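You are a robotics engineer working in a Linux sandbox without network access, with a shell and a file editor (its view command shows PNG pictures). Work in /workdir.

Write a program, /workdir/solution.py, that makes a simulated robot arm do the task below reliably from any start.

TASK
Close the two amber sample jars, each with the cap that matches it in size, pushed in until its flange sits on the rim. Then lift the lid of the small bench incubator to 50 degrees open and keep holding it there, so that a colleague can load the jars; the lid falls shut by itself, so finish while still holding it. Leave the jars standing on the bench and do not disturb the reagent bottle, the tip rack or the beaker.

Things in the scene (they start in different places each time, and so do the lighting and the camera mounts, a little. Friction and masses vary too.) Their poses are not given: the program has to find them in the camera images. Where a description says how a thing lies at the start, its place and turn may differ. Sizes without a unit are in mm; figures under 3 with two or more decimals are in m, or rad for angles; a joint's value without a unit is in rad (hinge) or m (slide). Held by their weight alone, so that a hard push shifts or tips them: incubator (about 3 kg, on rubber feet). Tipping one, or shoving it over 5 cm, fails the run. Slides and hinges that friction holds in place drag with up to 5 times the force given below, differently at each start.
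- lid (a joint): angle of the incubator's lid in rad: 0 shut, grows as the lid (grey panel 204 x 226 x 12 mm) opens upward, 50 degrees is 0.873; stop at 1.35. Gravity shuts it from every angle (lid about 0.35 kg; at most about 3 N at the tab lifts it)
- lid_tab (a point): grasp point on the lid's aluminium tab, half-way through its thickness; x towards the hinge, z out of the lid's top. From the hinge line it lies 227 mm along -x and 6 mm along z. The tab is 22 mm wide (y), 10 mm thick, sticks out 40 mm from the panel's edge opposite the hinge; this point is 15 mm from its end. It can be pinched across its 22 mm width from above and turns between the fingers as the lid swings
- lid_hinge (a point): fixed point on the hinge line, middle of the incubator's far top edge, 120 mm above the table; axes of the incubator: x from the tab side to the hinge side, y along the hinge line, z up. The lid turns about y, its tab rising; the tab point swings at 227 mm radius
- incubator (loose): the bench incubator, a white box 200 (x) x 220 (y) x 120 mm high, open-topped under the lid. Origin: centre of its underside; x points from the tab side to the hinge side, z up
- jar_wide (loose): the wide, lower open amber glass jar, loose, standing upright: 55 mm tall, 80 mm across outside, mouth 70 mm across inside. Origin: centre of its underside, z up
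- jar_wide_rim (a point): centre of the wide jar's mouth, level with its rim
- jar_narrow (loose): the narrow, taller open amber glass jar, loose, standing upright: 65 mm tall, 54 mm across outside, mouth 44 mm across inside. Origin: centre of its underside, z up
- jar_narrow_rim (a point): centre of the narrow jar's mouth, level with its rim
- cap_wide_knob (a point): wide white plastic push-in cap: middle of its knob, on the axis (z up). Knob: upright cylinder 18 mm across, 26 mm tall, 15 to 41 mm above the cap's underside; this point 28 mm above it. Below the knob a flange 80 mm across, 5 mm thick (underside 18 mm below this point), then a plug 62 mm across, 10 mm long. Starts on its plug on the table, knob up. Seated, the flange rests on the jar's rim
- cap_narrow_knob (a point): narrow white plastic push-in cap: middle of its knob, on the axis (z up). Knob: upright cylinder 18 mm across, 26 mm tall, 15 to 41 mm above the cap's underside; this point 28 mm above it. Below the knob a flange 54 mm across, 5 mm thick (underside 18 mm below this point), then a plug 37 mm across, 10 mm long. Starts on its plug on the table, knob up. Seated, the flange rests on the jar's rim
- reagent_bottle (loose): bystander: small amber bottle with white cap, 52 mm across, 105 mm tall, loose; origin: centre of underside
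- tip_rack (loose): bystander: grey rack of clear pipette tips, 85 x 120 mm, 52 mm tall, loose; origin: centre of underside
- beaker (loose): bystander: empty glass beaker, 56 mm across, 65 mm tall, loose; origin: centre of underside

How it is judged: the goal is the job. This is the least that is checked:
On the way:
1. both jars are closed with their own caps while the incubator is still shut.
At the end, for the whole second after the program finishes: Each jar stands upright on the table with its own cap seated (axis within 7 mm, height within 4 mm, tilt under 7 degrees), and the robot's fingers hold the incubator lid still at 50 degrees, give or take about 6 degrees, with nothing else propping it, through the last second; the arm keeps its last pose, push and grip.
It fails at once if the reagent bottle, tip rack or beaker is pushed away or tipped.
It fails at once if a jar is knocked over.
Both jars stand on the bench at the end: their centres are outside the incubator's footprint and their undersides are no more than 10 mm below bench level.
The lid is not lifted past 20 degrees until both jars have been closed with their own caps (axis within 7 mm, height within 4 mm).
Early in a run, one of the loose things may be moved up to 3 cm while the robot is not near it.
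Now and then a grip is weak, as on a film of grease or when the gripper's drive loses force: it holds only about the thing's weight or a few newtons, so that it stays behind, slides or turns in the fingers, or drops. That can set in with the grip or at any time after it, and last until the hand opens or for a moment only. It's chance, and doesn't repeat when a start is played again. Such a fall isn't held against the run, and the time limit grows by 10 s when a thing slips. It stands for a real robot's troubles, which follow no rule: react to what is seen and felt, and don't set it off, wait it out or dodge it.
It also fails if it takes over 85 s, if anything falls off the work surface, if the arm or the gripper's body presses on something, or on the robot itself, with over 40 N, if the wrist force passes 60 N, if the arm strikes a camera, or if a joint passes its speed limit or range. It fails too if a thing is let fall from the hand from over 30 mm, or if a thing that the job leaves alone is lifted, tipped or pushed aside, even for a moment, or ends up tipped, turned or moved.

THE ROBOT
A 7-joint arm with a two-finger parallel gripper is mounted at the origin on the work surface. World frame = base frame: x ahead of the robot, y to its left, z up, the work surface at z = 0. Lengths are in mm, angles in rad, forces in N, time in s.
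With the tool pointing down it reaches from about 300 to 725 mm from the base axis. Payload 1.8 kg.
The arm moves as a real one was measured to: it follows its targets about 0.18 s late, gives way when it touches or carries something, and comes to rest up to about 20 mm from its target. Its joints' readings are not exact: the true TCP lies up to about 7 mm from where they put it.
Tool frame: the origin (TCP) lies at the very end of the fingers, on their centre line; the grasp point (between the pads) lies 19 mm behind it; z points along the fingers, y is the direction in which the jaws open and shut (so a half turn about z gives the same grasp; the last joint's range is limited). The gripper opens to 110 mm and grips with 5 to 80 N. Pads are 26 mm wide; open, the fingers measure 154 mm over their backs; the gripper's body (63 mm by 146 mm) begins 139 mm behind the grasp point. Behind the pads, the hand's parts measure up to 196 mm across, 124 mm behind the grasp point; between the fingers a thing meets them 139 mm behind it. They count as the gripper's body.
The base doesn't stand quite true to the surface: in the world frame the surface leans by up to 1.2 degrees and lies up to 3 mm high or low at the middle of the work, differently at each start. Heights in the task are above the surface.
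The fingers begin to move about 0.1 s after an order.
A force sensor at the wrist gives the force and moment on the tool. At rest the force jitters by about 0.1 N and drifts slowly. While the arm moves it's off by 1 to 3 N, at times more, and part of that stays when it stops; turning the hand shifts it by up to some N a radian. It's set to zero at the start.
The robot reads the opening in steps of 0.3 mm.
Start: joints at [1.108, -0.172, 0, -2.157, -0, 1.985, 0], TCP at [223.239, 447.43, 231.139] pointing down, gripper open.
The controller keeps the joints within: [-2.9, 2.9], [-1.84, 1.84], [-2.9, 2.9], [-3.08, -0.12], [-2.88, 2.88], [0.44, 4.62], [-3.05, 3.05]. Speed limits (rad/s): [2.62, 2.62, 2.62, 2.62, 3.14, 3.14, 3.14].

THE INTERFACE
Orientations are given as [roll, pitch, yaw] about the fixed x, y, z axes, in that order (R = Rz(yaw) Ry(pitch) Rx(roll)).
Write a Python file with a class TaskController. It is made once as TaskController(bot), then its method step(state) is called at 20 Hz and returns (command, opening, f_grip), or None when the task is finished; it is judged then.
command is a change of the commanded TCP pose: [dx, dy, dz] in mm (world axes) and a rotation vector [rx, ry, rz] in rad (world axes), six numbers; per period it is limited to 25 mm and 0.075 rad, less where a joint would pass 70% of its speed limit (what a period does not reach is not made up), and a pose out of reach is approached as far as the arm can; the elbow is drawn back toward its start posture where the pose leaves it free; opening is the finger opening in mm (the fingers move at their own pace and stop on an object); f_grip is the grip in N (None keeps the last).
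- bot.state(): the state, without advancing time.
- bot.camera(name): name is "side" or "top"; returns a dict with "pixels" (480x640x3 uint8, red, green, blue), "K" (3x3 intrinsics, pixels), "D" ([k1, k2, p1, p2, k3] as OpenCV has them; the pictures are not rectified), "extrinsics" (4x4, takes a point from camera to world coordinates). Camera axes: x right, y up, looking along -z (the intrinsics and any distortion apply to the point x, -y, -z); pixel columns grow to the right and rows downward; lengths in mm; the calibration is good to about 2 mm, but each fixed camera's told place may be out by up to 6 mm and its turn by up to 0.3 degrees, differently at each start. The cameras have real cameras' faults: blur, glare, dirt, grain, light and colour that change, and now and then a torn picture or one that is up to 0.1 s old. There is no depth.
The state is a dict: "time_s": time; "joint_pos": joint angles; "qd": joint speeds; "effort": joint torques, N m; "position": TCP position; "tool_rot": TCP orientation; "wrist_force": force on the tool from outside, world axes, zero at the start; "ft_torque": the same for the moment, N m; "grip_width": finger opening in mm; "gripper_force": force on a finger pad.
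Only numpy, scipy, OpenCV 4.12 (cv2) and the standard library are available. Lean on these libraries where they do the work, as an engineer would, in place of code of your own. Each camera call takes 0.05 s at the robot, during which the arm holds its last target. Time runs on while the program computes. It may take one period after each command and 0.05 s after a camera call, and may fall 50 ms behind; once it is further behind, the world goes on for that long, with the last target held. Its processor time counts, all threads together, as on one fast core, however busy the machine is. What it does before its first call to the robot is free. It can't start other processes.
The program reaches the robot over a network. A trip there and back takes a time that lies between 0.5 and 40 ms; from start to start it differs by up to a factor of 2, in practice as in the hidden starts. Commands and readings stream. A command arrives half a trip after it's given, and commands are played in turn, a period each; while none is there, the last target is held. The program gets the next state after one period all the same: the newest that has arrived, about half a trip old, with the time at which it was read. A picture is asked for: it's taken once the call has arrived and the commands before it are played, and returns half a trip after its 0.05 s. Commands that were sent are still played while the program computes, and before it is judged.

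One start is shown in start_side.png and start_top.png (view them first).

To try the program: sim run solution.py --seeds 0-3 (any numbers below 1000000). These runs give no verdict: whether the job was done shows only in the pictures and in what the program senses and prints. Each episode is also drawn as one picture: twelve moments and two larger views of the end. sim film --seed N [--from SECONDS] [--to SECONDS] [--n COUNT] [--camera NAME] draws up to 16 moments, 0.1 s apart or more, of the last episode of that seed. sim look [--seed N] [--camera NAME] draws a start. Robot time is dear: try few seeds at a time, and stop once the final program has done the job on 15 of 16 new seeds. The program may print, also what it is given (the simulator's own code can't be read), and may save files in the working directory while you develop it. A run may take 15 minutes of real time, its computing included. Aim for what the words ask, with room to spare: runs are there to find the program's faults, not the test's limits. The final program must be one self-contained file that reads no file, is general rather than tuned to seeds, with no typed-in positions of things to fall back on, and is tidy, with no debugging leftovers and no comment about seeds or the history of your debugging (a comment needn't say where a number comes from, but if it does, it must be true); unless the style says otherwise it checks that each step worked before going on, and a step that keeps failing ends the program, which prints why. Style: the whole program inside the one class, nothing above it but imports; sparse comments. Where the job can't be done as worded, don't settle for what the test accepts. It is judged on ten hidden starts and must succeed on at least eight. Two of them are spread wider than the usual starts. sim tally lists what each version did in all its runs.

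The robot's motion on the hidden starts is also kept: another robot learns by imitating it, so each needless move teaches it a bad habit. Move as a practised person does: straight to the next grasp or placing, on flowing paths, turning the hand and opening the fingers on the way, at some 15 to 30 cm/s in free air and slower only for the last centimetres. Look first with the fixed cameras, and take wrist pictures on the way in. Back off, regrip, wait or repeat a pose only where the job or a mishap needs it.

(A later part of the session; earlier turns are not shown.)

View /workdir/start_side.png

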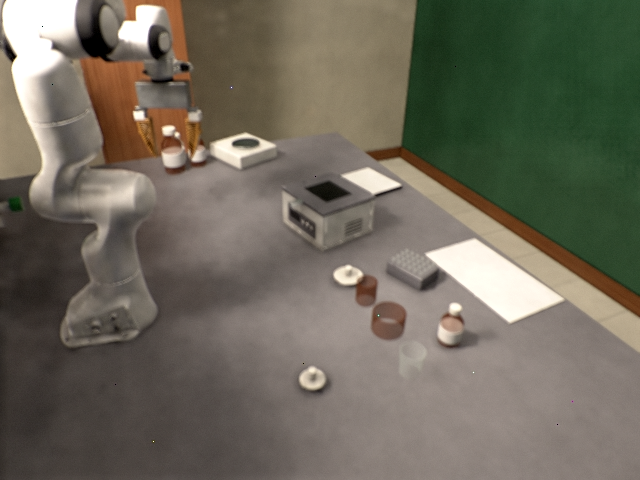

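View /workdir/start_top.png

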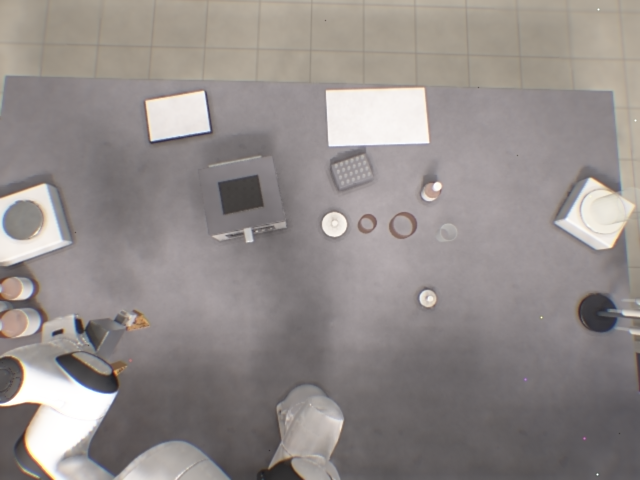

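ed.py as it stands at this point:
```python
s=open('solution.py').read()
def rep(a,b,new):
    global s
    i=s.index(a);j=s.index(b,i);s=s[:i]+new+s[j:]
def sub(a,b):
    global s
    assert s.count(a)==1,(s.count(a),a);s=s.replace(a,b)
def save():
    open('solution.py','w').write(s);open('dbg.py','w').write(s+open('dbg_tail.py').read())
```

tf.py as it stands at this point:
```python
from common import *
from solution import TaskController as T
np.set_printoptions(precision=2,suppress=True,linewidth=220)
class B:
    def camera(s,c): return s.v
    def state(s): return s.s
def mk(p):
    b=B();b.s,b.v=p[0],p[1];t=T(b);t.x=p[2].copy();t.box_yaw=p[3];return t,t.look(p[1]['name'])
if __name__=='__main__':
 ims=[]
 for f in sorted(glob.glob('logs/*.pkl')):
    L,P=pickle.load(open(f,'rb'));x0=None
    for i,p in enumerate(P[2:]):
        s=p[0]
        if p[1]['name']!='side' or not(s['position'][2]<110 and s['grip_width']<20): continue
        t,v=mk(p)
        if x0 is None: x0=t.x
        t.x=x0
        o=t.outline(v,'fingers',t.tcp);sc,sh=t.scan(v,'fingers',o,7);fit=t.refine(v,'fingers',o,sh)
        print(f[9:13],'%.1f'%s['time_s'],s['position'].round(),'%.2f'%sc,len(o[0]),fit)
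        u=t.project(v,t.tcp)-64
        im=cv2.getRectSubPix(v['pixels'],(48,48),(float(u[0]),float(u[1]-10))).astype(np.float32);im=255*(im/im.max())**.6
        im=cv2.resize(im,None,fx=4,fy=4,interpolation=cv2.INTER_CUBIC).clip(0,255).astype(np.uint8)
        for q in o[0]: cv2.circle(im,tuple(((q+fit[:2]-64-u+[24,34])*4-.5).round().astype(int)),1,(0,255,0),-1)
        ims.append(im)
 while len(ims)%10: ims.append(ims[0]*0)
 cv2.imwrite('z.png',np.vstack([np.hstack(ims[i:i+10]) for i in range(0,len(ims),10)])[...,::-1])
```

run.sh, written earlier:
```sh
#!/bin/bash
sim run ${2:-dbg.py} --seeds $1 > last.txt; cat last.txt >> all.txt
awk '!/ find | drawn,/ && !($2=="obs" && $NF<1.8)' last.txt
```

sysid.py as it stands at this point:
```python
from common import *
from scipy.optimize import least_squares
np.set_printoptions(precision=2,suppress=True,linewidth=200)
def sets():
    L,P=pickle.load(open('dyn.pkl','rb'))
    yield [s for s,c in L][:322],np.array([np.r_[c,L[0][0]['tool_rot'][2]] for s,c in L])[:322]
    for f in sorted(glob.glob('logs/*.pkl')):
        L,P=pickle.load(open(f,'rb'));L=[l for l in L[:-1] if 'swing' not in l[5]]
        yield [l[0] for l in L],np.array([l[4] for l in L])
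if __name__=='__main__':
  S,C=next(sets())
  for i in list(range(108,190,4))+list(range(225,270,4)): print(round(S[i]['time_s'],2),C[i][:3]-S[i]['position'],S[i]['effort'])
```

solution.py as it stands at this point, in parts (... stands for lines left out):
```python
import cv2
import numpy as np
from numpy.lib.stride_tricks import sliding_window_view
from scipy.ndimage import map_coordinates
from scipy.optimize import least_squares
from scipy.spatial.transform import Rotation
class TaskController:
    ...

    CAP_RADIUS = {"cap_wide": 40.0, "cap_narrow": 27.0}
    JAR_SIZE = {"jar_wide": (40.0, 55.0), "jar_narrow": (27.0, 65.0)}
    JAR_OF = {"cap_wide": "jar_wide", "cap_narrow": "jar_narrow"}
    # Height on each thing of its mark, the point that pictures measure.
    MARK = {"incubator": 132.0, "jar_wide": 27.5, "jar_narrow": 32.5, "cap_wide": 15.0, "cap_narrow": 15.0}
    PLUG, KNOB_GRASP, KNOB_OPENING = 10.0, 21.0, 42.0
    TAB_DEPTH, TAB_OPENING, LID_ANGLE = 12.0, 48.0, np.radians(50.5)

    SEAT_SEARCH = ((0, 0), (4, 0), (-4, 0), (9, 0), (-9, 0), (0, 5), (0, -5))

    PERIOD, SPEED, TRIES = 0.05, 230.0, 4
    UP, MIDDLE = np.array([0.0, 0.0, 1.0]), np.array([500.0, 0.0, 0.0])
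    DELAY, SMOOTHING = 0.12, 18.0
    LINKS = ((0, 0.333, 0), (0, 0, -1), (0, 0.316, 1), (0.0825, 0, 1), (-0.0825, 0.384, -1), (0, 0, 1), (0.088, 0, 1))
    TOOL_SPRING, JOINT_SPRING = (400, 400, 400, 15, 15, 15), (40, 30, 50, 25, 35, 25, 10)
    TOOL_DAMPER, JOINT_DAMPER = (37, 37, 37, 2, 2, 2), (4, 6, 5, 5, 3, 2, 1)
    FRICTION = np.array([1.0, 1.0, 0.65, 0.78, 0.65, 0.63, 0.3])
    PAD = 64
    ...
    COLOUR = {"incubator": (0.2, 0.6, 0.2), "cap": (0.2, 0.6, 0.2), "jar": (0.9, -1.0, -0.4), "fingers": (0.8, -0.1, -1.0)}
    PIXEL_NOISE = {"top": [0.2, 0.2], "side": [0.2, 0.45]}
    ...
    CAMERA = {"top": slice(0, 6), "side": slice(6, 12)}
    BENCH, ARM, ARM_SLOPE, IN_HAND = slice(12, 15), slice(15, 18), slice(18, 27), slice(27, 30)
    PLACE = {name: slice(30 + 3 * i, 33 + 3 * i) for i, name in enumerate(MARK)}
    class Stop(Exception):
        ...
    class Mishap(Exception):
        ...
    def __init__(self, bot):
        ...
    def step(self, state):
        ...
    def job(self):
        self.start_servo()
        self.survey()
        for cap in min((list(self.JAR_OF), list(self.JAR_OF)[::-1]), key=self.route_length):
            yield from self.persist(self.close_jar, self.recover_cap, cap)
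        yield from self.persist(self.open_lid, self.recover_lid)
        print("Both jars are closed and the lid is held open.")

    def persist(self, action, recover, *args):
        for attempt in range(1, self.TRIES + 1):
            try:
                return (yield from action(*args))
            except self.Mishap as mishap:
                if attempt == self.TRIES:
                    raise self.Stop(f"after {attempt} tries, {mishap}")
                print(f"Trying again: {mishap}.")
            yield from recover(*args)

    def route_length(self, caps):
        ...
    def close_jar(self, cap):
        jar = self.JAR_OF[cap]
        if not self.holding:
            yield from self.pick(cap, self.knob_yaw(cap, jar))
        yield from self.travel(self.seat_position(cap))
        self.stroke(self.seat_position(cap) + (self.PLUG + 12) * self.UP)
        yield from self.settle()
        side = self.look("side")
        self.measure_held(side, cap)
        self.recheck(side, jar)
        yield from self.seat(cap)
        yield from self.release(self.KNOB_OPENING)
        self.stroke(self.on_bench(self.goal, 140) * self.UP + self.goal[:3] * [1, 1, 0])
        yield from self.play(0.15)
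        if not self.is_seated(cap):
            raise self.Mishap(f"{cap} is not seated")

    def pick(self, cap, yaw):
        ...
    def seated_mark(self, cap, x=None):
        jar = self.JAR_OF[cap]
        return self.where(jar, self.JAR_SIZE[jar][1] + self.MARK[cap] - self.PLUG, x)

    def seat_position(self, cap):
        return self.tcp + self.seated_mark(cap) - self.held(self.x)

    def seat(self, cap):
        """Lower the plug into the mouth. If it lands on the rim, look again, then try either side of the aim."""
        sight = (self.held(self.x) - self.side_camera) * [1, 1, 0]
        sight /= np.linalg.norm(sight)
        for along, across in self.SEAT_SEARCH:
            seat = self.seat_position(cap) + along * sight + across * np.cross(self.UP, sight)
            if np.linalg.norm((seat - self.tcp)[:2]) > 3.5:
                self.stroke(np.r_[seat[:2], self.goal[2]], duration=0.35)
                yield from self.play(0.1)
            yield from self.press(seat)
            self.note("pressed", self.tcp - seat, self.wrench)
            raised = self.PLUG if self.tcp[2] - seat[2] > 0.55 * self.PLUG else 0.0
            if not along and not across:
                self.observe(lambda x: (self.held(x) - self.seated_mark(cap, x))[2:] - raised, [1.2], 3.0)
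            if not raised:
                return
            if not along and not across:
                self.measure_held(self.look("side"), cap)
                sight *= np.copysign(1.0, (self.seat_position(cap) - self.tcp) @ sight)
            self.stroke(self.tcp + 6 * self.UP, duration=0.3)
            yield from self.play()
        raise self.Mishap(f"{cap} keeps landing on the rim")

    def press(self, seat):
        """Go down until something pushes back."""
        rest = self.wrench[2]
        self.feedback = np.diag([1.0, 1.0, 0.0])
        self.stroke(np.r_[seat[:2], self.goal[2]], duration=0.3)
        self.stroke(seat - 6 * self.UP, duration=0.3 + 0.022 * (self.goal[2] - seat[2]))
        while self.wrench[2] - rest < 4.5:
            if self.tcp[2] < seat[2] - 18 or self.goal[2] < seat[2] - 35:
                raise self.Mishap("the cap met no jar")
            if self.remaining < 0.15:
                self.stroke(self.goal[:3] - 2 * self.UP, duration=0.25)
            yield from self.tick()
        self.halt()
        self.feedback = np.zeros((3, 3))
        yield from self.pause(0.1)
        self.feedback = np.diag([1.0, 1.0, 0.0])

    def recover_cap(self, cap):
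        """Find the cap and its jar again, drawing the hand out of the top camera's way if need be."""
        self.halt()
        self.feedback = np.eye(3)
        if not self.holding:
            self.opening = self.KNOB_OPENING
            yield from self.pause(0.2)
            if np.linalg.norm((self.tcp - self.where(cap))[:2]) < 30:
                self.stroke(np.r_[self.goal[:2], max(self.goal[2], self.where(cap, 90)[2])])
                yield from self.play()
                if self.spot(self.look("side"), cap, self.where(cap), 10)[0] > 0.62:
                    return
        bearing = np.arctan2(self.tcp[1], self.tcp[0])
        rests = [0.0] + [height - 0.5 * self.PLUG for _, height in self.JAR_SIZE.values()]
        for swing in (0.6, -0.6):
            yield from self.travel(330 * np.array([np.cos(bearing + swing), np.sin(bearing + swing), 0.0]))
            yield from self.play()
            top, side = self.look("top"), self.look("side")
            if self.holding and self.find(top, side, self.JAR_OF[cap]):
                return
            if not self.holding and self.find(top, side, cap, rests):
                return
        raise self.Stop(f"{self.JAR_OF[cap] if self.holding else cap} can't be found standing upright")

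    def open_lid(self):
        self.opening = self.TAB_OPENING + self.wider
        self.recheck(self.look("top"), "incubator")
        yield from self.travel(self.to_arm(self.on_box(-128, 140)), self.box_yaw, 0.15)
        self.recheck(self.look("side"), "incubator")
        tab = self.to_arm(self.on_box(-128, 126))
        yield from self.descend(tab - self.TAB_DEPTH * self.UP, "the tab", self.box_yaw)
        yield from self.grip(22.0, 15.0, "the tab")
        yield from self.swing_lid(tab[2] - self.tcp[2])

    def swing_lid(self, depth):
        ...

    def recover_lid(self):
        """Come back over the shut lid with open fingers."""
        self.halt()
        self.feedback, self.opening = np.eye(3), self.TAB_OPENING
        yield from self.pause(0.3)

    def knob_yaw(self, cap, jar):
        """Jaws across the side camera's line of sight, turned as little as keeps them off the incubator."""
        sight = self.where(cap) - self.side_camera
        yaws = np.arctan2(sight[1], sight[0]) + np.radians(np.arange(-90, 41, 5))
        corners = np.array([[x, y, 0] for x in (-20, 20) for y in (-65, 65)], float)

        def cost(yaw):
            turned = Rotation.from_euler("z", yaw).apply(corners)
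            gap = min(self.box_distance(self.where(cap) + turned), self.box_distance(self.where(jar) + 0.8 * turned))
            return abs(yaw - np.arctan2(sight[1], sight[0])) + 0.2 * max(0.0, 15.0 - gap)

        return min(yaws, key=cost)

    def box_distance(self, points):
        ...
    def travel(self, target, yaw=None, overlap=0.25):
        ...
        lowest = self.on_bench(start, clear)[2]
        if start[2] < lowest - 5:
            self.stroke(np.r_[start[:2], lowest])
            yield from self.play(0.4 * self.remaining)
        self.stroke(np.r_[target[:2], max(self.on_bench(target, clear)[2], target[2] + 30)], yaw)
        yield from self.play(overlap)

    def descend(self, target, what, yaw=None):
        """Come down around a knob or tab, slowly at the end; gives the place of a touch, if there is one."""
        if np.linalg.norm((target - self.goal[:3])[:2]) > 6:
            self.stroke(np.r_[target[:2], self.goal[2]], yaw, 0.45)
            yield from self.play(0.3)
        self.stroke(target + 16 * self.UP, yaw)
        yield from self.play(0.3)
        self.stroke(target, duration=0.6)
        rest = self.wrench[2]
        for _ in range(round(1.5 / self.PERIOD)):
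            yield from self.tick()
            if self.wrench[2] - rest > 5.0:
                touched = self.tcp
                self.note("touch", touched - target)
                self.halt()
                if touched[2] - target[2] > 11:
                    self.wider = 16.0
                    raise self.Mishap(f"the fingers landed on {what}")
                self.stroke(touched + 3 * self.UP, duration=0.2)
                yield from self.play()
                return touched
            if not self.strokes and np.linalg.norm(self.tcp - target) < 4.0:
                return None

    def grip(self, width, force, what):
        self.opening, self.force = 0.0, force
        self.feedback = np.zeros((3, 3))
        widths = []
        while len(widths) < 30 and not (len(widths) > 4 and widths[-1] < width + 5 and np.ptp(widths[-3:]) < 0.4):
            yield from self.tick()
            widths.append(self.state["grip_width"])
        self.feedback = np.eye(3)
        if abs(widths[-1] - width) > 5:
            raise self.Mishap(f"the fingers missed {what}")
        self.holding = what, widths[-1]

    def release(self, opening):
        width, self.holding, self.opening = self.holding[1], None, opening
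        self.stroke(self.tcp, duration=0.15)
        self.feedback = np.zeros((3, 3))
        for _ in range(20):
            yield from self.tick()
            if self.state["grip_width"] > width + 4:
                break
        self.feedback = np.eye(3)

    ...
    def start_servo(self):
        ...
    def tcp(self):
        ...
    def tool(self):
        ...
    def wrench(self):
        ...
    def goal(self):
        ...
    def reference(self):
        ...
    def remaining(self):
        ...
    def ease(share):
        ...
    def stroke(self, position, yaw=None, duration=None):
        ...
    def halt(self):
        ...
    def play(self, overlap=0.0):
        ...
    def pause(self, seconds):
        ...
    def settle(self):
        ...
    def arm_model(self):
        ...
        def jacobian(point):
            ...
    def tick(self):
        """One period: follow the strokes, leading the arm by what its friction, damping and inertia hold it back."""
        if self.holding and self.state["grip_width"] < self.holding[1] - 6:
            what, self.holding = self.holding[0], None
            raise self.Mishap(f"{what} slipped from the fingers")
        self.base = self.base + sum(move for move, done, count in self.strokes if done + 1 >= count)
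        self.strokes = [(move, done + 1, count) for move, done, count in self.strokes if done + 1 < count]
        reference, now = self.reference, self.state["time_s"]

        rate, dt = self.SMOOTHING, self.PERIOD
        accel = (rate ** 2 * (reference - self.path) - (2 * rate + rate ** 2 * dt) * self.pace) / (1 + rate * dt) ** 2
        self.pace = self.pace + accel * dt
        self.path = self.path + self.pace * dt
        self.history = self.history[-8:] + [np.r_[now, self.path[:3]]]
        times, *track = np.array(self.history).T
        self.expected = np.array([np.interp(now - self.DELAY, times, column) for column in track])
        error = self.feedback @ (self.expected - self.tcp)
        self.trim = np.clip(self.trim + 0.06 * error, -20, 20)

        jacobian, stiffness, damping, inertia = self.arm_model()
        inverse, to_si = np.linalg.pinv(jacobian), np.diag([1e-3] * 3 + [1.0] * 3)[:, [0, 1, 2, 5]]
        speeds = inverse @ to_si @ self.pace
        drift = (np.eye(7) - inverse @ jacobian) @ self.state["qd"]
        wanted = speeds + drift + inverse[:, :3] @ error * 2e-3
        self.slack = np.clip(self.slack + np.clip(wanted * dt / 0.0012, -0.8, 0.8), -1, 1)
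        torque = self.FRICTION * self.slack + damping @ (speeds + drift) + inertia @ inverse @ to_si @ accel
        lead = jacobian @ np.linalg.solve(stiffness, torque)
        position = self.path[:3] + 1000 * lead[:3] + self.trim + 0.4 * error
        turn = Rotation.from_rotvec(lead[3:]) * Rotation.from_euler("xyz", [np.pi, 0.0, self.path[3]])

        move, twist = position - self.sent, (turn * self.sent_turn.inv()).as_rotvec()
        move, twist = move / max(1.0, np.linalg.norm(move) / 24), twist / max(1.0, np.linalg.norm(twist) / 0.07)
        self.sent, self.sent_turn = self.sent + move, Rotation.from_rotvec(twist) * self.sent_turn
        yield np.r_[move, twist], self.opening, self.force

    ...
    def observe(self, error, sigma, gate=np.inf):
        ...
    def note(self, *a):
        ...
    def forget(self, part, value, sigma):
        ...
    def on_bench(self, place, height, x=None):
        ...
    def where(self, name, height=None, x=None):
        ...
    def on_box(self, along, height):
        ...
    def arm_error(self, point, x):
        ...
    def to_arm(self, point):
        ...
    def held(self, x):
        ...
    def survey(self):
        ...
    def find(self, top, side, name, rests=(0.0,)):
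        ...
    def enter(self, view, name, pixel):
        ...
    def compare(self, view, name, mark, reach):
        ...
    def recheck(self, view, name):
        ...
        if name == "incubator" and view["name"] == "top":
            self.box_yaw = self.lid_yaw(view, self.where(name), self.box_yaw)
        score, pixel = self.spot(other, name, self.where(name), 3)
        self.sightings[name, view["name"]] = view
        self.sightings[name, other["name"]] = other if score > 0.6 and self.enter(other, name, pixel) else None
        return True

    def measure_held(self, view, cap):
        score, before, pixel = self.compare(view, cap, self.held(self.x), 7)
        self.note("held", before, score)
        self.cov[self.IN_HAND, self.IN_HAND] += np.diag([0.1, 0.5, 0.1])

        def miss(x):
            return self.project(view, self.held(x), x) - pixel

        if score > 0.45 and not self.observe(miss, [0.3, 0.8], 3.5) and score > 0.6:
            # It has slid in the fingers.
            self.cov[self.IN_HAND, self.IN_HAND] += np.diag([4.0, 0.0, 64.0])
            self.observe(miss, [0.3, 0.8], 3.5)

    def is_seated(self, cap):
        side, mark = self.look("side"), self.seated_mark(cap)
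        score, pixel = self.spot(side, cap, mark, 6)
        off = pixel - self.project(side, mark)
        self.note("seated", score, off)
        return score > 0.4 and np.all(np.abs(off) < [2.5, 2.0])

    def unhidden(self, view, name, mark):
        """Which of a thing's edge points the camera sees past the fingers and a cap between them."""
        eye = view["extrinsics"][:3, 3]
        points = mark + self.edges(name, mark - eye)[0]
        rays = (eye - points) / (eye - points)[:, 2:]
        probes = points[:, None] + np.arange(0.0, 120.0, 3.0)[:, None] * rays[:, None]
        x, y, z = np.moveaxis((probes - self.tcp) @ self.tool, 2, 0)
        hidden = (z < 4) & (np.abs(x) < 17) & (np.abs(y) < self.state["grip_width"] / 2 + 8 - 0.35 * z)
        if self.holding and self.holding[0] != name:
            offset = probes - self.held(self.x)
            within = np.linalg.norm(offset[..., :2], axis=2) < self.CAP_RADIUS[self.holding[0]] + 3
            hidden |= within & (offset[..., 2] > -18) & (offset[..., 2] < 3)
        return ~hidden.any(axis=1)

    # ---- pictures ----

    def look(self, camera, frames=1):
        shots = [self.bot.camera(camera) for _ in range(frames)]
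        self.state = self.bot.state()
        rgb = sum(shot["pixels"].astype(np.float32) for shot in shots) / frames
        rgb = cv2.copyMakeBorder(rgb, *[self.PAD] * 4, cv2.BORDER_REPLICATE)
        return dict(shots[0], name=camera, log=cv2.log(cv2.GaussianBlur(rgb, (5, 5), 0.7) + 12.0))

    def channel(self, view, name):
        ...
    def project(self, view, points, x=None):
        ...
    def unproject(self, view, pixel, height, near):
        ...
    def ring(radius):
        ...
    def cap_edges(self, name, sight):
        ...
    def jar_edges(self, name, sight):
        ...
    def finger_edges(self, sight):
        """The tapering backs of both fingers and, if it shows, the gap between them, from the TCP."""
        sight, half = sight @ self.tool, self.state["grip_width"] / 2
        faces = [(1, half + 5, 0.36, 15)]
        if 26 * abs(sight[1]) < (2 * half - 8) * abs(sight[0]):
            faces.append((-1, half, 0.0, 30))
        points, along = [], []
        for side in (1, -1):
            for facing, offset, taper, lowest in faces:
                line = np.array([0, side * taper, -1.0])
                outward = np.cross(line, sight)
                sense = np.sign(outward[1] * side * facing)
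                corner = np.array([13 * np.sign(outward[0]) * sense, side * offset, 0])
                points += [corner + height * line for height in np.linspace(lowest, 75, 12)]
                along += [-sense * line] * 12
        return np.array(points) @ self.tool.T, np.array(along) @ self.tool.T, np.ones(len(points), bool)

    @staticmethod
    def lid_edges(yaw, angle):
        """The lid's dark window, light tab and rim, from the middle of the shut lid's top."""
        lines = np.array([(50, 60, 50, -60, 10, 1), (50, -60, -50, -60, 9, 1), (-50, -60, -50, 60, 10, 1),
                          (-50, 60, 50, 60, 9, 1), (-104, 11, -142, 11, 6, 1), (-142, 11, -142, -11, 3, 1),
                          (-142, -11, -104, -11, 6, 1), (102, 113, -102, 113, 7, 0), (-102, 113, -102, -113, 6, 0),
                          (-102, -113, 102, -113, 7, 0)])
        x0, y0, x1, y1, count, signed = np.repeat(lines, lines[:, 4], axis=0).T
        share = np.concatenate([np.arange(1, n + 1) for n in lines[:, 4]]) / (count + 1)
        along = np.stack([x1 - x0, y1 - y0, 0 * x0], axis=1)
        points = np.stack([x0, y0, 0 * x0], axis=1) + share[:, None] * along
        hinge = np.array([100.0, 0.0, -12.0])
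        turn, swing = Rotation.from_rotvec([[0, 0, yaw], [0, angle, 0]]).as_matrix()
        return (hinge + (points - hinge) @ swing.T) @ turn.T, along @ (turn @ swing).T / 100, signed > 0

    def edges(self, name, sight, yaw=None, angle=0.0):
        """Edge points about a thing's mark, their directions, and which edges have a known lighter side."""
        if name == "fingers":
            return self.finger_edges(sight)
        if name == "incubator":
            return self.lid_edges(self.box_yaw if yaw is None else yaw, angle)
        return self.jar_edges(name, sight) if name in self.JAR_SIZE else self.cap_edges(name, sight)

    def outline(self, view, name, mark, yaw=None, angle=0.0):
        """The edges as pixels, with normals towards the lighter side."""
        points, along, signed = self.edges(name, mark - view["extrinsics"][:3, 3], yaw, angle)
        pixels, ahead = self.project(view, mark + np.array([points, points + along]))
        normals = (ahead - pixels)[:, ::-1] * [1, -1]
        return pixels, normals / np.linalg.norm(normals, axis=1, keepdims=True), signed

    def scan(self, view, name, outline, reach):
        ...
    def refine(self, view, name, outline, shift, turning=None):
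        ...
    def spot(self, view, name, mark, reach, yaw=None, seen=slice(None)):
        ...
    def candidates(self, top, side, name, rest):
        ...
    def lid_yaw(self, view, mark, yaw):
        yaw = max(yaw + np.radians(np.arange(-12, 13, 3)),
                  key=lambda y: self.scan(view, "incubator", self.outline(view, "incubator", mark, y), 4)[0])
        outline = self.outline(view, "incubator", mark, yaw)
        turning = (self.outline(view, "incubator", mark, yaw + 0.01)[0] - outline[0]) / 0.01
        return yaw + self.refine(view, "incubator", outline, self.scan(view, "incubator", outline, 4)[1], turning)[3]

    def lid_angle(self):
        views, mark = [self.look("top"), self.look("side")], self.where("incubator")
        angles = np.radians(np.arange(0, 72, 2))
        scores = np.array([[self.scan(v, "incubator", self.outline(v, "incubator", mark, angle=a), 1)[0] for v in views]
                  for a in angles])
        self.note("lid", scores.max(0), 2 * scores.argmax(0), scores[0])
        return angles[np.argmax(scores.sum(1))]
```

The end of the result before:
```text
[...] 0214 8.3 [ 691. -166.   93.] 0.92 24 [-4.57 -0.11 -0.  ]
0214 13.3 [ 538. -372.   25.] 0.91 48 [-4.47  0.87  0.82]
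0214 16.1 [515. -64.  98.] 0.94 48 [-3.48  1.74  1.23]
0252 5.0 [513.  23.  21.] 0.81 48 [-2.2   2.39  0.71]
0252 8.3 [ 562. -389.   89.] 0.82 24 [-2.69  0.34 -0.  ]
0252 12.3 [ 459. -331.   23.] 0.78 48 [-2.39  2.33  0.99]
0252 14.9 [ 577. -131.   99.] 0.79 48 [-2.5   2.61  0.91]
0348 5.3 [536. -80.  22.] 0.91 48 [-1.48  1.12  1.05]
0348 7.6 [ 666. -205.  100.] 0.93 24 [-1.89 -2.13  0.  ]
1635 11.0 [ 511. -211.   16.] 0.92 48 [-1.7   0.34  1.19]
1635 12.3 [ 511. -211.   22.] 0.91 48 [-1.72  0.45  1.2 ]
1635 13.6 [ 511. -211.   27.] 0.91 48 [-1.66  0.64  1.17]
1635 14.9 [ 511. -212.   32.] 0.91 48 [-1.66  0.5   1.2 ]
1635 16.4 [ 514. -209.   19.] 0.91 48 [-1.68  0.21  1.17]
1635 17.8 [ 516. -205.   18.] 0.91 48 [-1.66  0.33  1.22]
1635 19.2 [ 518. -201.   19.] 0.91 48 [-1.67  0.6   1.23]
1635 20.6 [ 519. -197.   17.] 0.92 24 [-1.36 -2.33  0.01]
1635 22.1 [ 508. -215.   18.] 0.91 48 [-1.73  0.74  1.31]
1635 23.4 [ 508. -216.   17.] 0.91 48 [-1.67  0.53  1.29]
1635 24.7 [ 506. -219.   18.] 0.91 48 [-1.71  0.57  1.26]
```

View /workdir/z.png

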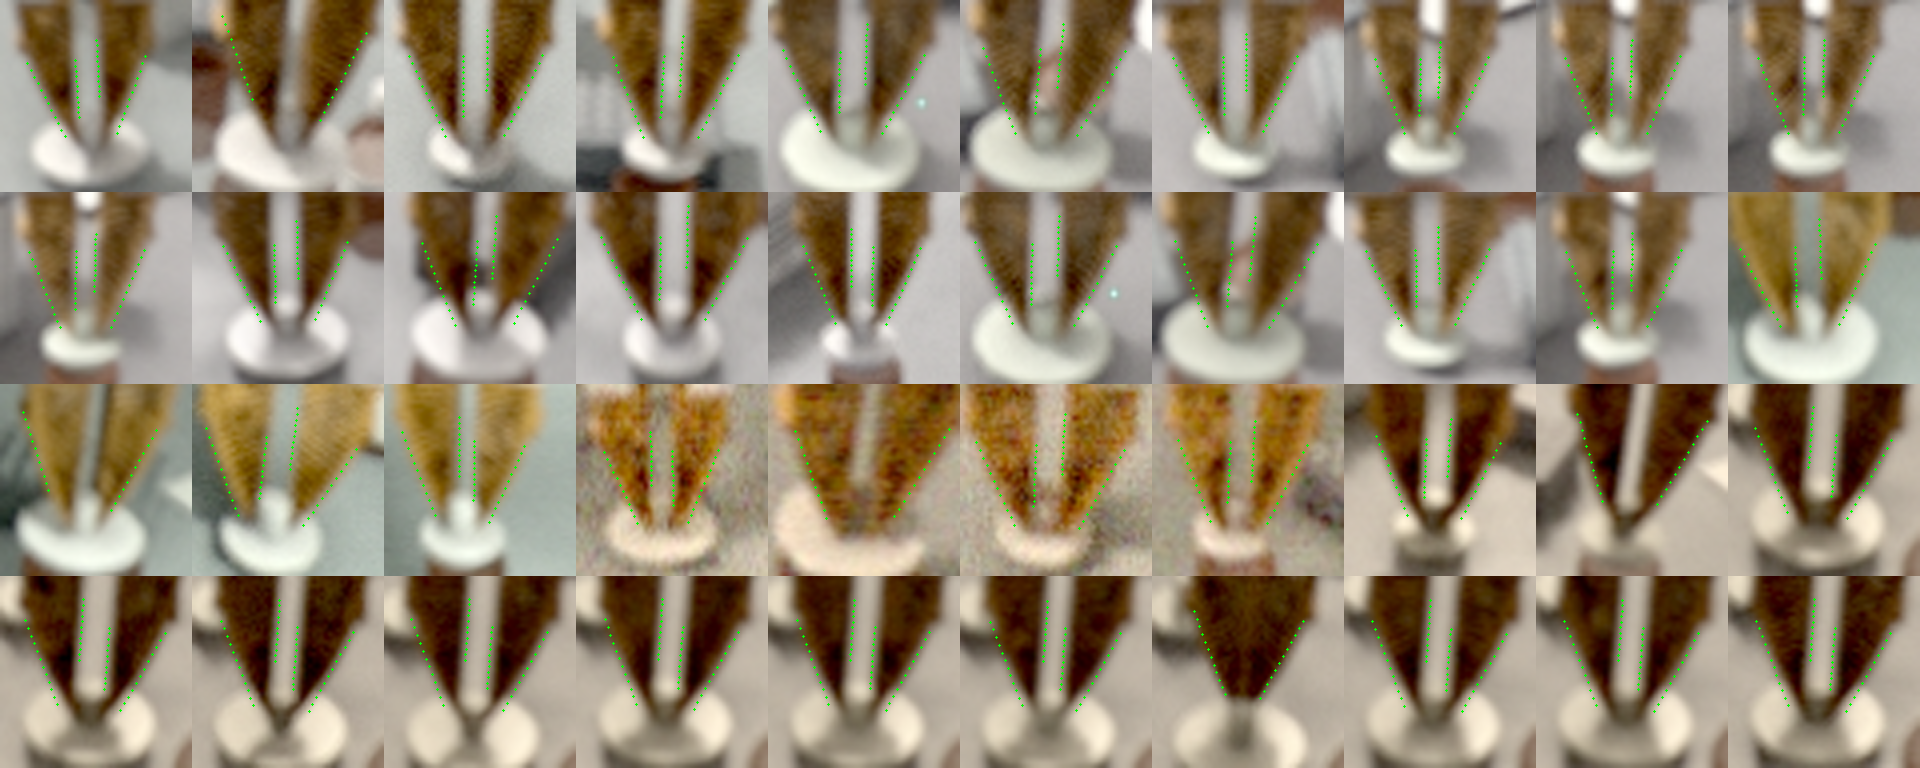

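```bash
cd /workdir; python3 - <<'E'
from ed import *
sub("faces = [(1, half + 5, 0.36, 15)]","faces = [(1, half + 2, 0.36, 15)]")
sub("(-1, half, 0.0, 30)","(-1, half + 2, 0.0, 30)")
sub("(2 * half - 8)","(2 * half - 4)")
rep("    def seat(","    def press(",'''    def seat(self, cap):
        """Lower the plug into the mouth. If it stops high, on the rim, try to either side of the aim."""
        aim = self.seat_position(cap)
        sight = (aim - self.side_camera) * [1, 1, 0]
        sight /= np.linalg.norm(sight)
        places = [aim + along * sight + across * np.cross(self.UP, sight) for along, across in self.SEAT_SEARCH]
        levels, seated = [], aim[2]
        while places:
            place = places.pop(0)
            if np.linalg.norm((place - self.goal[:3])[:2]) > 3.5:
                self.stroke(np.r_[place[:2], self.goal[2]], duration=0.3)
                yield from self.play(0.15)
            yield from self.press(place)
            self.note("pressed", self.tcp - place, self.wrench)
            levels.append(self.tcp[2])
            # Two stops a plug's length apart tell mouth from rim even if the cap has slid in the fingers.
            if len(levels) > 1 and np.ptp(levels) > 0.7 * self.PLUG > np.ptp(levels[:-1]):
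                seated = min(levels)
                places.insert(0, last)
            if levels[-1] < seated + 0.4 * self.PLUG:
                self.observe(lambda x: (self.held(x) - self.seated_mark(cap, x))[2:], [1.5], 2.5)
                return
            last = place
            self.stroke(self.tcp + (self.PLUG + 4) * self.UP, duration=0.35)
            yield from self.play(0.1)
        raise self.Mishap(f"{cap} keeps landing on the rim")

''')
sub("((0, 0), (4, 0), (-4, 0), (9, 0), (-9, 0), (0, 5), (0, -5))","((0, 0), (5, 0), (-5, 0), (0, 5), (0, -5), (10, 0), (-10, 0))")
sub("        levels, seated = [], aim[2]\n","        levels, seated, last = [], aim[2], aim\n")
rep("    def measure_held(","    def unhidden(",'''    def measure_held(self, view, cap):
        """The fingers show where the cap is across the line of sight, its flange whether it has slid."""
        tip = self.tcp + self.arm_error(self.tcp, self.x)
        score, tip_pixel = self.spot(view, "fingers", tip, 7)
        self.note("fingers", score)
        if score > 0.6:
            up = self.project(view, tip - self.tool[:, 2]) - self.project(view, tip)
            across = np.array([[up[1], -up[0]]]) / np.linalg.norm(up)
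            self.observe(lambda x: across @ (self.project(view, self.tcp + self.arm_error(self.tcp, x), x) - tip_pixel),
                         [0.2], 4.5)
        score, before, pixel = self.compare(view, cap, self.held(self.x), 7)
        self.note("held", before, score)

        def miss(x):
            return self.project(view, self.held(x), x) - pixel

        if score > 0.45 and not self.observe(miss, [1.0, 0.9], 3.0) and score > 0.6:
            self.cov[self.IN_HAND, self.IN_HAND] += np.diag([1.0, 0.0, 64.0])
            self.observe(miss, [1.0, 0.9], 3.0)

    def is_on_jar(self, side, cap):
        mark = self.seated_mark(cap)
        score, pixel = self.spot(side, cap, mark, 6)
        off = pixel - self.project(side, mark)
        self.note("on_jar", score, off)
        return score > 0.35 and np.all(np.abs(off) < 3.0)

    def is_seated(self, top, side, cap):
        """A cap caught on the rim stands off centre, and higher than a seated one."""
        mark = self.seated_mark(cap)
        (above, top_pixel), (beside, side_pixel) = (self.spot(view, cap, mark, 4) for view in (top, side))
        fit = least_squares(lambda p: np.r_[3 * (self.project(top, p) - top_pixel), self.project(side, p) - side_pixel],
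                            mark, method="lm")
        off = fit.x - mark
        self.note("seated", above, beside, off)
        return above, beside, off

''')
sub("not self.is_seated(cap):\n            raise self.Mishap(f\"{cap} is not seated\")","not self.is_on_jar(self.look(\"side\"), cap):\n            raise self.Mishap(f\"{cap} is not on its jar\")")
sub("widths[-1] < width + 5 and","widths[-1] < width + 3 and")
sub("if abs(widths[-1] - width) > 5:","if not 0.45 * width < widths[-1] < width + 3:")
sub("self.holding = what, widths[-1]","self.holding = what, width")
sub("< self.holding[1] - 6:","< 0.4 * self.holding[1]:")
sub("> width + 4:","> width + 2:")
save()
E
cat > ts.py <<'E'
from tf import *
for f in sorted(glob.glob('logs/*.pkl')):
    L,P=pickle.load(open(f,'rb'))
    if len(P)<6 or P[-1][0]['position'][2]<230: continue
    t,top=mk(P[-2]);_,side=mk(P[-3])
    print(f[9:13],*[t.is_seated(top,side,c) for c in t.JAR_OF])
E
python3 ts.py | sed 's/np.float64//g'
```

```text
7552 (0.9125471115112305, 0.853378415107727, array([ 1.76,  1.98, -1.65])) (0.8869419097900391, 0.731539785861969, array([ 6.81,  1.63, -1.45]))
5103 (0.8701229095458984, 0.859959602355957, array([ 1.28,  1.75, -0.21])) (0.8516327142715454, 0.6263440847396851, array([-0.87, -0.12, -0.74]))
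0139 (0.9151690602302551, 0.8810164332389832, array([ 1.05,  0.85, -1.3 ])) (0.8988770246505737, 0.7601932883262634, array([ 0.9 , -0.43, -1.89]))
0214 (0.9112087488174438, 0.8761576414108276, array([ 2.83,  0.86, -1.66])) (0.8818202018737793, 0.6871766448020935, array([ 1.74, -4.99, -2.67]))
0252 (0.9120772480964661, 0.6929318904876709, array([ 2.51,  2.71, -2.55])) (0.8821638226509094, 0.4961429536342621, array([ 2.06, -1.65, -2.23]))
```

```bash
cd /workdir; cat > tl.py <<'E'
from tf import *
import sys
ims=[]
for f in sorted(glob.glob('logs/*.pkl'))[-int(sys.argv[1]):]:
    L,P=pickle.load(open(f,'rb'))
    if len(P)<6 or P[-1][0]['position'][2]<230: continue
    t,side=mk(P[-1]);m=t.where('incubator')
    u=t.project(side,t.on_box(10,200))-64
    im=cv2.getRectSubPix(side['pixels'],(120,110),(float(u[0]),float(u[1]))).astype(np.float32);im=255*(im/im.max())**.6
    im=cv2.resize(im,None,fx=5,fy=5,interpolation=cv2.INTER_CUBIC).clip(0,255).astype(np.uint8)
    for a,c in ((44,(255,0,0)),(50,(0,255,0))):
        R=Rot.from_euler('z',t.box_yaw)*Rot.from_euler('y',np.radians(a))
        for p in [(x,y,z) for x in (-202,-150,-100,-50,2) for y in (-113,113) for z in (0,12)]+[(-242,0,6)]:
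            q=t.project(side,t.on_box(100,120)+R.apply(p));cv2.circle(im,tuple(((q-64-u+[60,55])*5-.5).round().astype(int)),2,c,-1)
    ims.append(im)
while len(ims)%3: ims.append(ims[0]*0)
cv2.imwrite('z.png',np.vstack([np.hstack(ims[i:i+3]) for i in range(0,len(ims),3)])[...,::-1])
E
python3 tl.py 20
```

View /workdir/z.png

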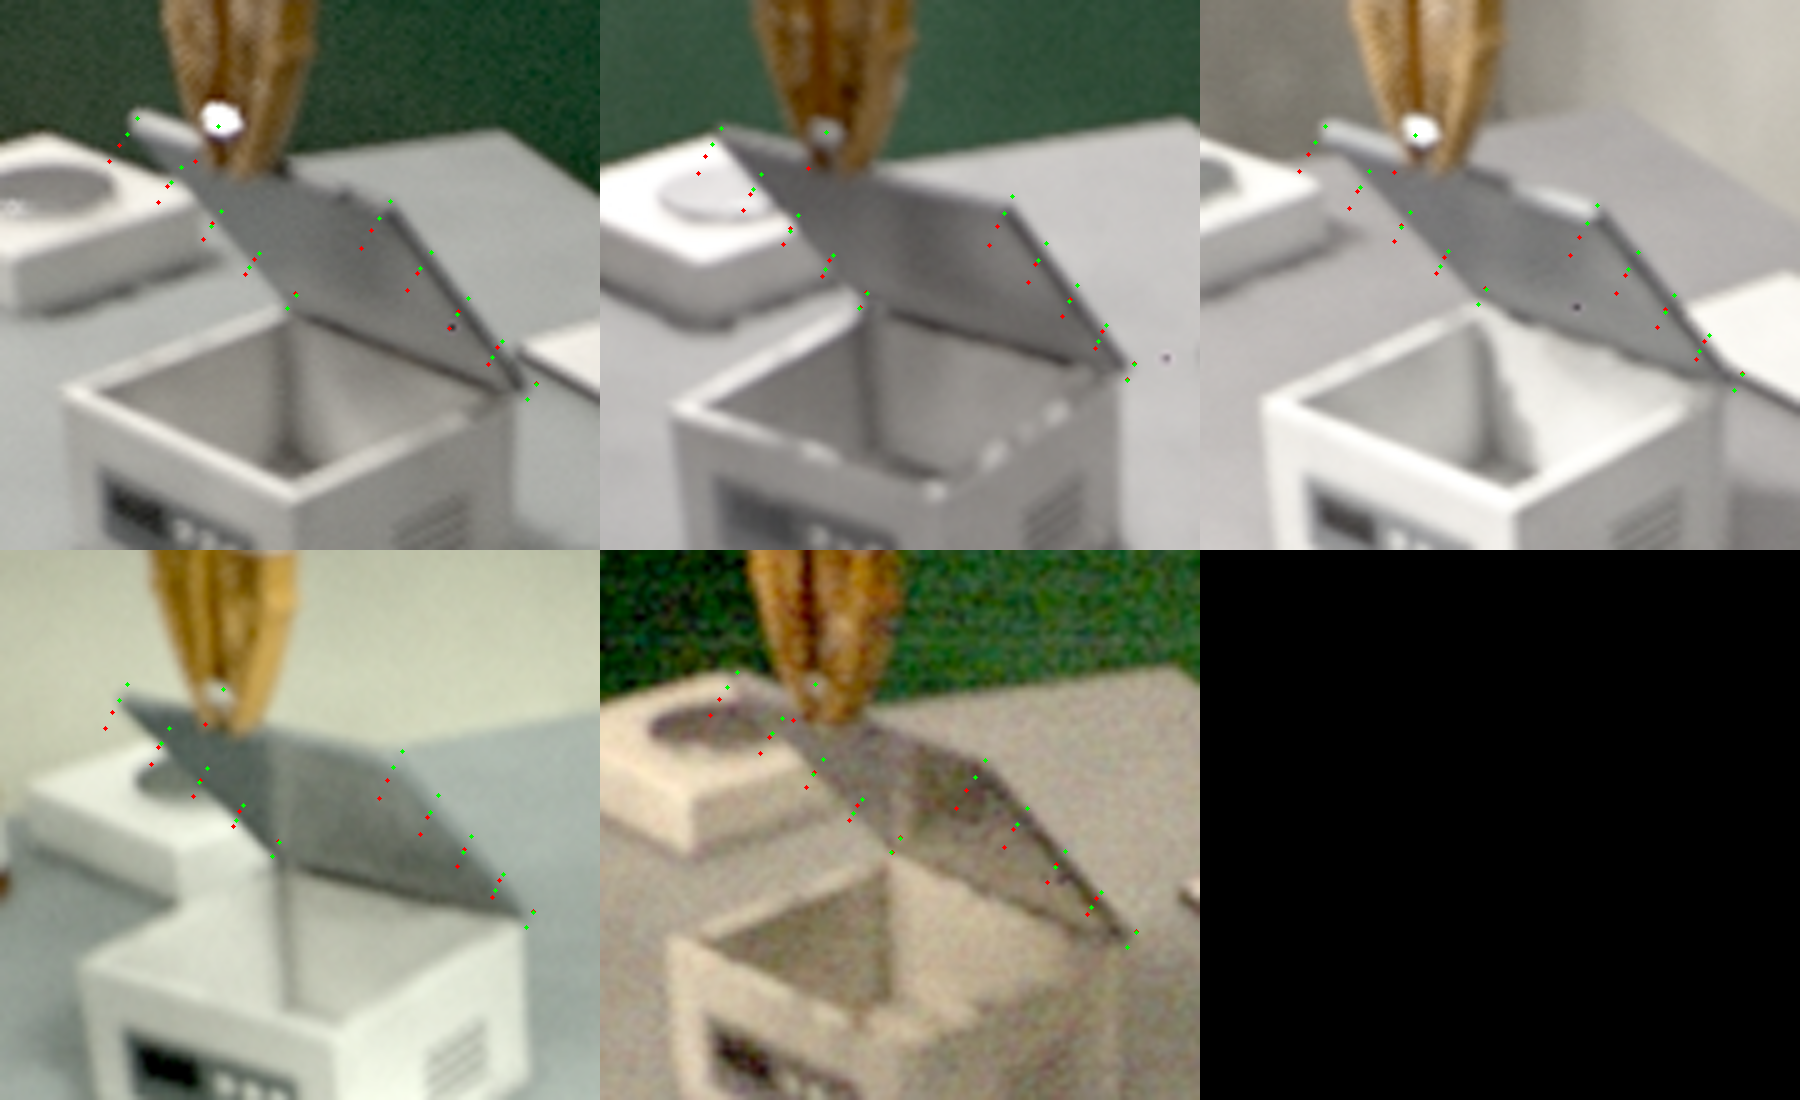

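```bash
cd /workdir; python3 - <<'E'
from ed import *
i=s.index("    def lid_angle(");
import ed
ed.s=s[:i]+'''    def lid_angle(self, side):
        """The raised lid's angle from its three free edges, or None if they don't show clearly."""
        run = np.linspace(0.05, 0.95, 14)[:, None]
        corners = np.array([[-40, -113, 12], [-202, -113, 12], [-202, 113, 12], [-202, 113, 2], [-40, 113, 2]])
        lines = [(a, b - a) for a, b in zip(corners[[0, 1, 3]], corners[[1, 2, 4]])]
        points = np.vstack([start + run * span for start, span in lines])
        along = np.repeat([span / 200 for _, span in lines], len(run), axis=0)
        angles, scores = self.LID_ANGLE + np.radians(np.arange(-10, 6)), []
        for angle in angles:
            turn = Rotation.from_euler("yz", [angle, self.box_yaw])
            outline = self.draw(side, self.on_box(100, 120) + turn.apply(points), turn.apply(along))
            scores.append(self.scan(side, "incubator", (*outline, np.zeros(len(points), bool)), 0)[0])
        scores = np.convolve(scores, [0.25, 0.5, 0.25], "same")
        self.note("lid", np.degrees(angles[np.argmax(scores)]), (scores * 100).astype(int))
        return angles[np.argmax(scores)] if scores.max() > 0.45 else None
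'''
rep("        pixels, ahead = self.project(view, mark + np","    def scan(",'''        return *self.draw(view, mark + points, along), signed

    def draw(self, view, points, along):
        pixels, ahead = self.project(view, np.array([points, points + along]))
        normals = (ahead - pixels)[:, ::-1] * [1, -1]
        return pixels, normals / np.linalg.norm(normals, axis=1, keepdims=True)

''')
sub("def lid_edges(yaw, angle):","def lid_edges(yaw):")
rep("        hinge = np.array([100.0, 0.0, -12.0])","    def edges(",'''        turn = Rotation.from_rotvec([0, 0, yaw])
        return turn.apply(points), turn.apply(along / 100), signed > 0

''')
sub("from the middle of the shut lid's top","from the middle of its top")
ed.s=ed.s.replace(", yaw=None, angle=0.0)",", yaw=None)").replace("else yaw, angle)","else yaw)").replace("[:3, 3], yaw, angle)","[:3, 3], yaw)")
rep("        for cap in min((list","    def persist(",'''        caps = min((list(self.JAR_OF), list(self.JAR_OF)[::-1]), key=self.route_length)
        for _ in range(self.TRIES):
            for cap in caps:
                yield from self.persist(self.close_jar, self.recover_cap, cap)
            yield from self.persist(self.take_tab, self.let_go)
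            top, side = self.look("top"), self.look("side")
            caps = [cap for cap in self.JAR_OF if self.is_askew(top, side, cap)]
            if not caps:
                yield from self.persist(self.open_lid, self.let_go)
                print("Both jars are closed and the lid is held open.")
                return
            print(f"Going back for {' and '.join(caps)}: not seated.")
            yield from self.let_go()
            for cap in caps:
                if not self.find(top, side, cap, self.CAP_RESTS):
                    yield from self.recover_cap(cap)
        raise self.Stop("a cap won't stay seated")

''')
sub('''        rests = [0.0] + [height - 0.5 * self.PLUG for _, height in self.JAR_SIZE.values()]
''','')
sub("self.find(top, side, cap, rests)","self.find(top, side, cap, self.CAP_RESTS)")
sub("    SEAT_SEARCH =","    CAP_RESTS = (0.0, 50.0, 60.0)\n    SEAT_SEARCH =")
rep("    def open_lid(","    def knob_yaw(",'''    def take_tab(self):
        self.opening = self.TAB_OPENING + self.wider
        self.recheck(self.look("top"), "incubator")
        yield from self.travel(self.to_arm(self.on_box(-128, 140)), self.box_yaw, 0.15)
        self.recheck(self.look("side"), "incubator")
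        yield from self.descend(self.to_arm(self.on_box(-128, 126 - self.TAB_DEPTH)), "the tab", self.box_yaw)
        yield from self.grip(22.0, self.TAB_GRIP, "the tab")

    def open_lid(self):
        if not self.holding:
            yield from self.take_tab()
        axis = np.array([-np.sin(self.box_yaw), np.cos(self.box_yaw), 0.0])
        spoke = self.tcp - self.to_arm(self.on_box(100, 120))
        spoke = (spoke - axis * (spoke @ axis)) * [1, 1, 0] + (self.on_box(-128, 126) - self.on_box(100, 120)) * self.UP
        rest = self.wrench[:3]
        spoke = yield from self.swing(axis, spoke, self.LID_ANGLE, rest)
        angle = self.lid_angle(self.look("side")) or self.LID_ANGLE
        if angle < self.LID_ANGLE - np.radians(3.5) or self.state["gripper_force"] < 0.4 * self.TAB_GRIP:
            yield from self.swing(axis, spoke, 0.03 - angle, rest)
            raise self.Mishap("the tab is sliding in the fingers")

    def swing(self, axis, spoke, angle, rest):
        """Carry the tab round the hinge, giving way to any pull across the arc; gives the turned spoke."""
        centre, last = self.tcp - spoke, spoke
        count, steady = round(1.5 / self.PERIOD), 0
        for i in range(1, 3 * count):
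            turned = Rotation.from_rotvec(axis * angle * self.ease(i / count)).apply(spoke)
            self.base[:3] += turned - last
            last = turned
            tangent = np.cross(axis, turned) / np.linalg.norm(turned)
            self.feedback = np.outer(tangent, tangent)
            pull = (np.eye(3) - self.feedback) @ (self.wrench[:3] - rest)
            self.trim += 0.12 * pull * max(0.0, 1 - 2.0 / (np.linalg.norm(pull) + 1e-6))
            yield from self.tick()
            steady = steady + 1 if i > count and abs((centre + turned - self.tcp) @ tangent) < 6.0 else 0
            if steady == 7:
                self.note("short", (centre + turned - self.tcp) @ tangent, self.state["gripper_force"], self.wrench[:3] - rest)
                return turned
        raise self.Stop("the lid won't follow the hand")

    def let_go(self):
        self.halt()
        self.holding, self.feedback, self.opening = None, np.eye(3), self.TAB_OPENING
        yield from self.pause(0.3)

''')
sub("TAB_DEPTH, TAB_OPENING, LID_ANGLE = 12.0, 48.0, np.radians(50.5)","TAB_DEPTH, TAB_OPENING, TAB_GRIP, LID_ANGLE = 13.0, 48.0, 15.0, np.radians(51.0)")
sub("def is_seated(self, top","def is_askew(self, top")
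sub("        return above, beside, off\n","""        if above < 0.7:
            return above < 0.5 and beside < 0.35
        return np.linalg.norm(off[:2]) > 9.0 or (beside > 0.5 and off[2] > 1.8)
""")
save()
E
cat > ts.py <<'E'
from tf import *
T.note=lambda s,*a:print(*a)
for f in sorted(glob.glob('logs/*.pkl')):
    L,P=pickle.load(open(f,'rb'))
    if len(P)<6 or P[-1][0]['position'][2]<230: continue
    t,side=mk(P[-1]);t.lid_angle(side)
E
python3 ts.py; ./run.sh 3,5,6,7
```

```text
lid 51.0 [35 47 48 53 60 64 67 72 75 76 77 74 66 53 43 30]
lid 50.0 [27 38 42 45 51 59 67 71 73 76 75 69 59 50 45 31]
lid 51.0 [29 41 44 46 51 59 66 69 71 72 75 73 60 47 41 29]
lid 48.00000000000001 [35 47 47 53 63 71 77 79 76 70 58 43 35 32 30 20]
lid 50.0 [25 36 37 38 41 44 48 54 60 63 58 48 40 36 33 22]
seed 3: ran (22.68 s, 0.59 s of it while the program computed)
  peaks (forces smoothed over 0.04 s; joint_speed as a share of its limit): {'wrist_N': 7.15, 'joint_speed': 0.37}
  printed:
    id 20806822
    3.62 recheck cap_narrow side 0.57 0.56 [0.02 0.08]
    5.28 fingers 0.92
    5.28 held 0.81 0.61
    5.33 recheck jar_narrow top 0.88 0.86 [-0.01 -0.02]
    7.58 fingers 0.93
    7.58 held 0.8 0.44
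    7.58 recheck jar_narrow side 0.82 0.79 [-0.01 -0.05]
    8.38 pressed [0.03 0.35 0.79] [-0.82 -0.35  3.17 -0.08  0.22  0.  ]
    9.03 on_jar 0.51 [ 0.08 -0.22]
    9.83 recheck cap_wide side 0.83 0.82 [-7.24  2.11]
    11.53 fingers 0.94
    11.53 held 0.84 0.79
    11.58 recheck jar_wide top 0.89 0.43 [ -1.88 -17.38]
    11.58 recheck jar_wide side 0.8 0.78 [0.09 0.12]
    13.64 fingers 0.91
    13.64 held 0.83 0.79
    13.64 recheck jar_wide side 0.83 0.8 [-0.   -0.09]
    14.49 pressed [-0.19 -0.23 -0.6 ] [-0.9   0.31  2.92 -0.02  0.32  0.01]
    15.19 on_jar 0.83 [0.63 0.22]
    15.24 recheck incubator top 0.88 0.87 [0.01 0.  ]
    17.99 recheck incubator side 0.77 0.72 [-0.04 -0.01]
    19.30 seated 0.91 0.82 [ 1.42  0.23 -1.6 ]
    19.30 seated 0.88 0.53 [ 2.28  2.27 -1.07]
    21.25 short 3.77 14.99 [-2.77 -1.18 -1.53]
    21.30 lid 48.0 [26 38 44 51 57 65 74 78 76 68 58 49 41 35 30 20]
    Both jars are closed and the lid is held open.
seed 5: ran (26.17 s, 0.61 s of it while the program computed)
  peaks (forces smoothed over 0.04 s; joint_speed as a share of its limit): {'wrist_N': 8.08, 'joint_speed': 0.31}
  printed:
    id 20806927
    3.67 recheck cap_narrow side 0.66 0.63 [ 8.28 -0.18]
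    5.53 fingers 0.94
    5.53 held 0.79 0.47
    5.58 recheck jar_narrow top 0.88 0.88 [-0. -0.]
    8.23 fingers 0.94
    8.23 held 0.79 0.51
    8.23 recheck jar_narrow side 0.83 0.8 [ 0.01 -0.02]
    9.08 pressed [ 0.7  -0.55  0.62] [-0.32  0.06  3.34  0.01  0.16 -0.01]
    9.73 on_jar 0.67 [-0.03  1.4 ]
    10.39 recheck cap_wide side 0.86 0.85 [-0.26 -0.05]
    11.99 fingers 0.94
    11.99 held 0.87 0.81
    12.04 recheck jar_wide top 0.88 0.63 [-0.02 -0.17]
    12.04 recheck jar_wide side 0.81 0.81 [-0.    0.05]
    Trying again: cap_wide slipped from the fingers.
    13.65 recheck cap_wide side 0.86 0.84 [-0.27 -0.08]
    15.20 fingers 0.94
    15.20 held 0.87 0.82
    15.26 recheck jar_wide top 0.88 0.62 [-0.02 -0.18]
    15.26 recheck jar_wide side 0.81 0.81 [-0.02  0.06]
    17.46 fingers 0.93
    17.46 held 0.87 0.72
    17.46 recheck jar_wide side 0.84 0.81 [0.08 0.09]
    18.31 pressed [ 0.15  0.29 -0.23] [-0.46  0.07  1.67 -0.05  0.12  0.  ]
    19.02 on_jar 0.81 [-0.24  0.2 ]
    19.07 recheck incubator top 0.83 0.83 [-0.   -0.01]
    21.57 recheck incubator side 0.77 0.75 [-0.15  0.01]
    22.88 seated 0.93 0.84 [ 0.03  0.51 -2.08]
    22.88 seated 0.9 0.79 [-1.03 -1.73 -1.33]
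    24.82 short 3.67 15.0 [-0.64 -1.77 -2.88]
    24.88 lid 50.0 [30 42 46 53 62 67 70 72 73 74 73 65 53 42 36 25]
    Both jars are closed and the lid is held open.
seed 6: ran (23.16 s, 0.53 s of it while the program computed)
  peaks (forces smoothed over 0.04 s; joint_speed as a share of its limit): {'wrist_N': 7.37, 'joint_speed': 0.36}
  printed:
    id 20806860
    2.98 recheck cap_wide side 0.8 0.78 [ 0.02 -0.06]
    4.58 fingers 0.86
    4.58 held 0.84 0.69
    4.63 recheck jar_wide top 0.81 0.77 [0.02 0.02]
    6.89 fingers 0.86
    6.89 held 0.84 0.66
    6.89 recheck jar_wide side 0.89 0.87 [ 0.15 -0.35]
    7.74 pressed [ 0.27  0.32 -1.24] [-0.37  0.2   2.17 -0.1   0.16  0.  ]
    8.44 on_jar 0.69 [-0.14  0.41]
    9.99 recheck cap_narrow side 0.74 0.73 [ 0.09 -0.06]
    11.54 fingers 0.66
    11.54 held 0.84 0.71
    11.59 recheck jar_narrow top 0.83 0.79 [ 0.04 -0.01]
    13.90 fingers 0.81
    13.90 held 0.84 0.69
    13.90 recheck jar_narrow side 0.86 0.83 [ 0.02 -0.28]
    14.80 pressed [ 0.26  0.47 -0.6 ] [-1.01  0.45  4.04  0.08  0.36 -0.  ]
    15.45 on_jar 0.59 [ 0.59 -0.15]
    15.50 recheck incubator top 0.74 0.72 [0.02 0.  ]
    18.60 recheck incubator side 0.59 0.53 [0.08 0.14]
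    19.86 seated 0.83 0.78 [ 1.33  2.22 -1.42]
    19.86 seated 0.83 0.67 [ 2.51  1.93 -2.19]
    21.81 short 3.93 15.0 [-1.31 -1.29 -3.04]
    21.86 lid 50.0 [27 38 40 43 49 53 55 58 61 63 61 53 41 34 32 23]
    Both jars are closed and the lid is held open.
seed 7: ran (25.59 s, 0.55 s of it while the program computed)
  peaks (forces smoothed over 0.04 s; joint_speed as a share of its limit): {'wrist_N': 7.8, 'joint_speed': 0.4}
  printed:
    id 20806903
    3.21 recheck cap_wide side 0.82 0.79 [ 0.01 -0.01]
    4.72 fingers 0.95
    4.72 obs [-2.73] 1.98
    4.72 held 0.88 0.77
    4.77 recheck jar_wide top 0.89 0.89 [0. 0.]
    8.07 fingers 0.91
    8.07 held 0.88 0.77
    8.07 recheck jar_wide side 0.86 0.81 [-0.05  0.02]
    8.77 pressed [ 0.04 -0.96  7.6 ] [-0.45 -1.22  0.52 -0.28  0.18  0.02]
    9.82 pressed [-1.33 -1.35  8.45] [-0.96 -0.56  3.54 -0.04  0.23  0.02]
    11.07 pressed [0.78 0.78 0.57] [-0.18  0.8   2.03 -0.    0.06 -0.  ]
    11.77 on_jar 0.84 [0.24 0.18]
    12.88 recheck cap_narrow side 0.67 0.65 [ 0.01 -0.02]
    14.47 fingers 0.94
    14.47 held 0.86 0.54
    14.53 recheck jar_narrow top 0.89 0.88 [0.   0.01]
    17.43 fingers 0.94
    17.43 held 0.85 0.24
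    17.43 recheck jar_narrow side 0.85 0.83 [ 0.01 -0.01]
    18.23 pressed [ 0.7  -0.63  1.87] [-0.23 -0.22  3.29 -0.06  0.09  0.01]
    18.88 on_jar 0.57 [0.58 0.03]
    18.93 recheck incubator top 0.83 0.82 [-2.17 -7.9 ]
    21.08 recheck incubator side 0.66 0.63 [0.2 0.1]
    22.34 seated 0.93 0.85 [ 0.54 -0.13 -1.08]
    22.34 seated 0.9 0.62 [ 1.46 -1.65 -0.11]
    24.24 short 3.6 15.0 [-1.35 -1.66 -4.41]
    24.29 lid 49.0 [32 46 52 58 64 67 72 78 80 76 67 56 48 43 37 25]
    Both jars are closed and the lid is held open.
4 run
```

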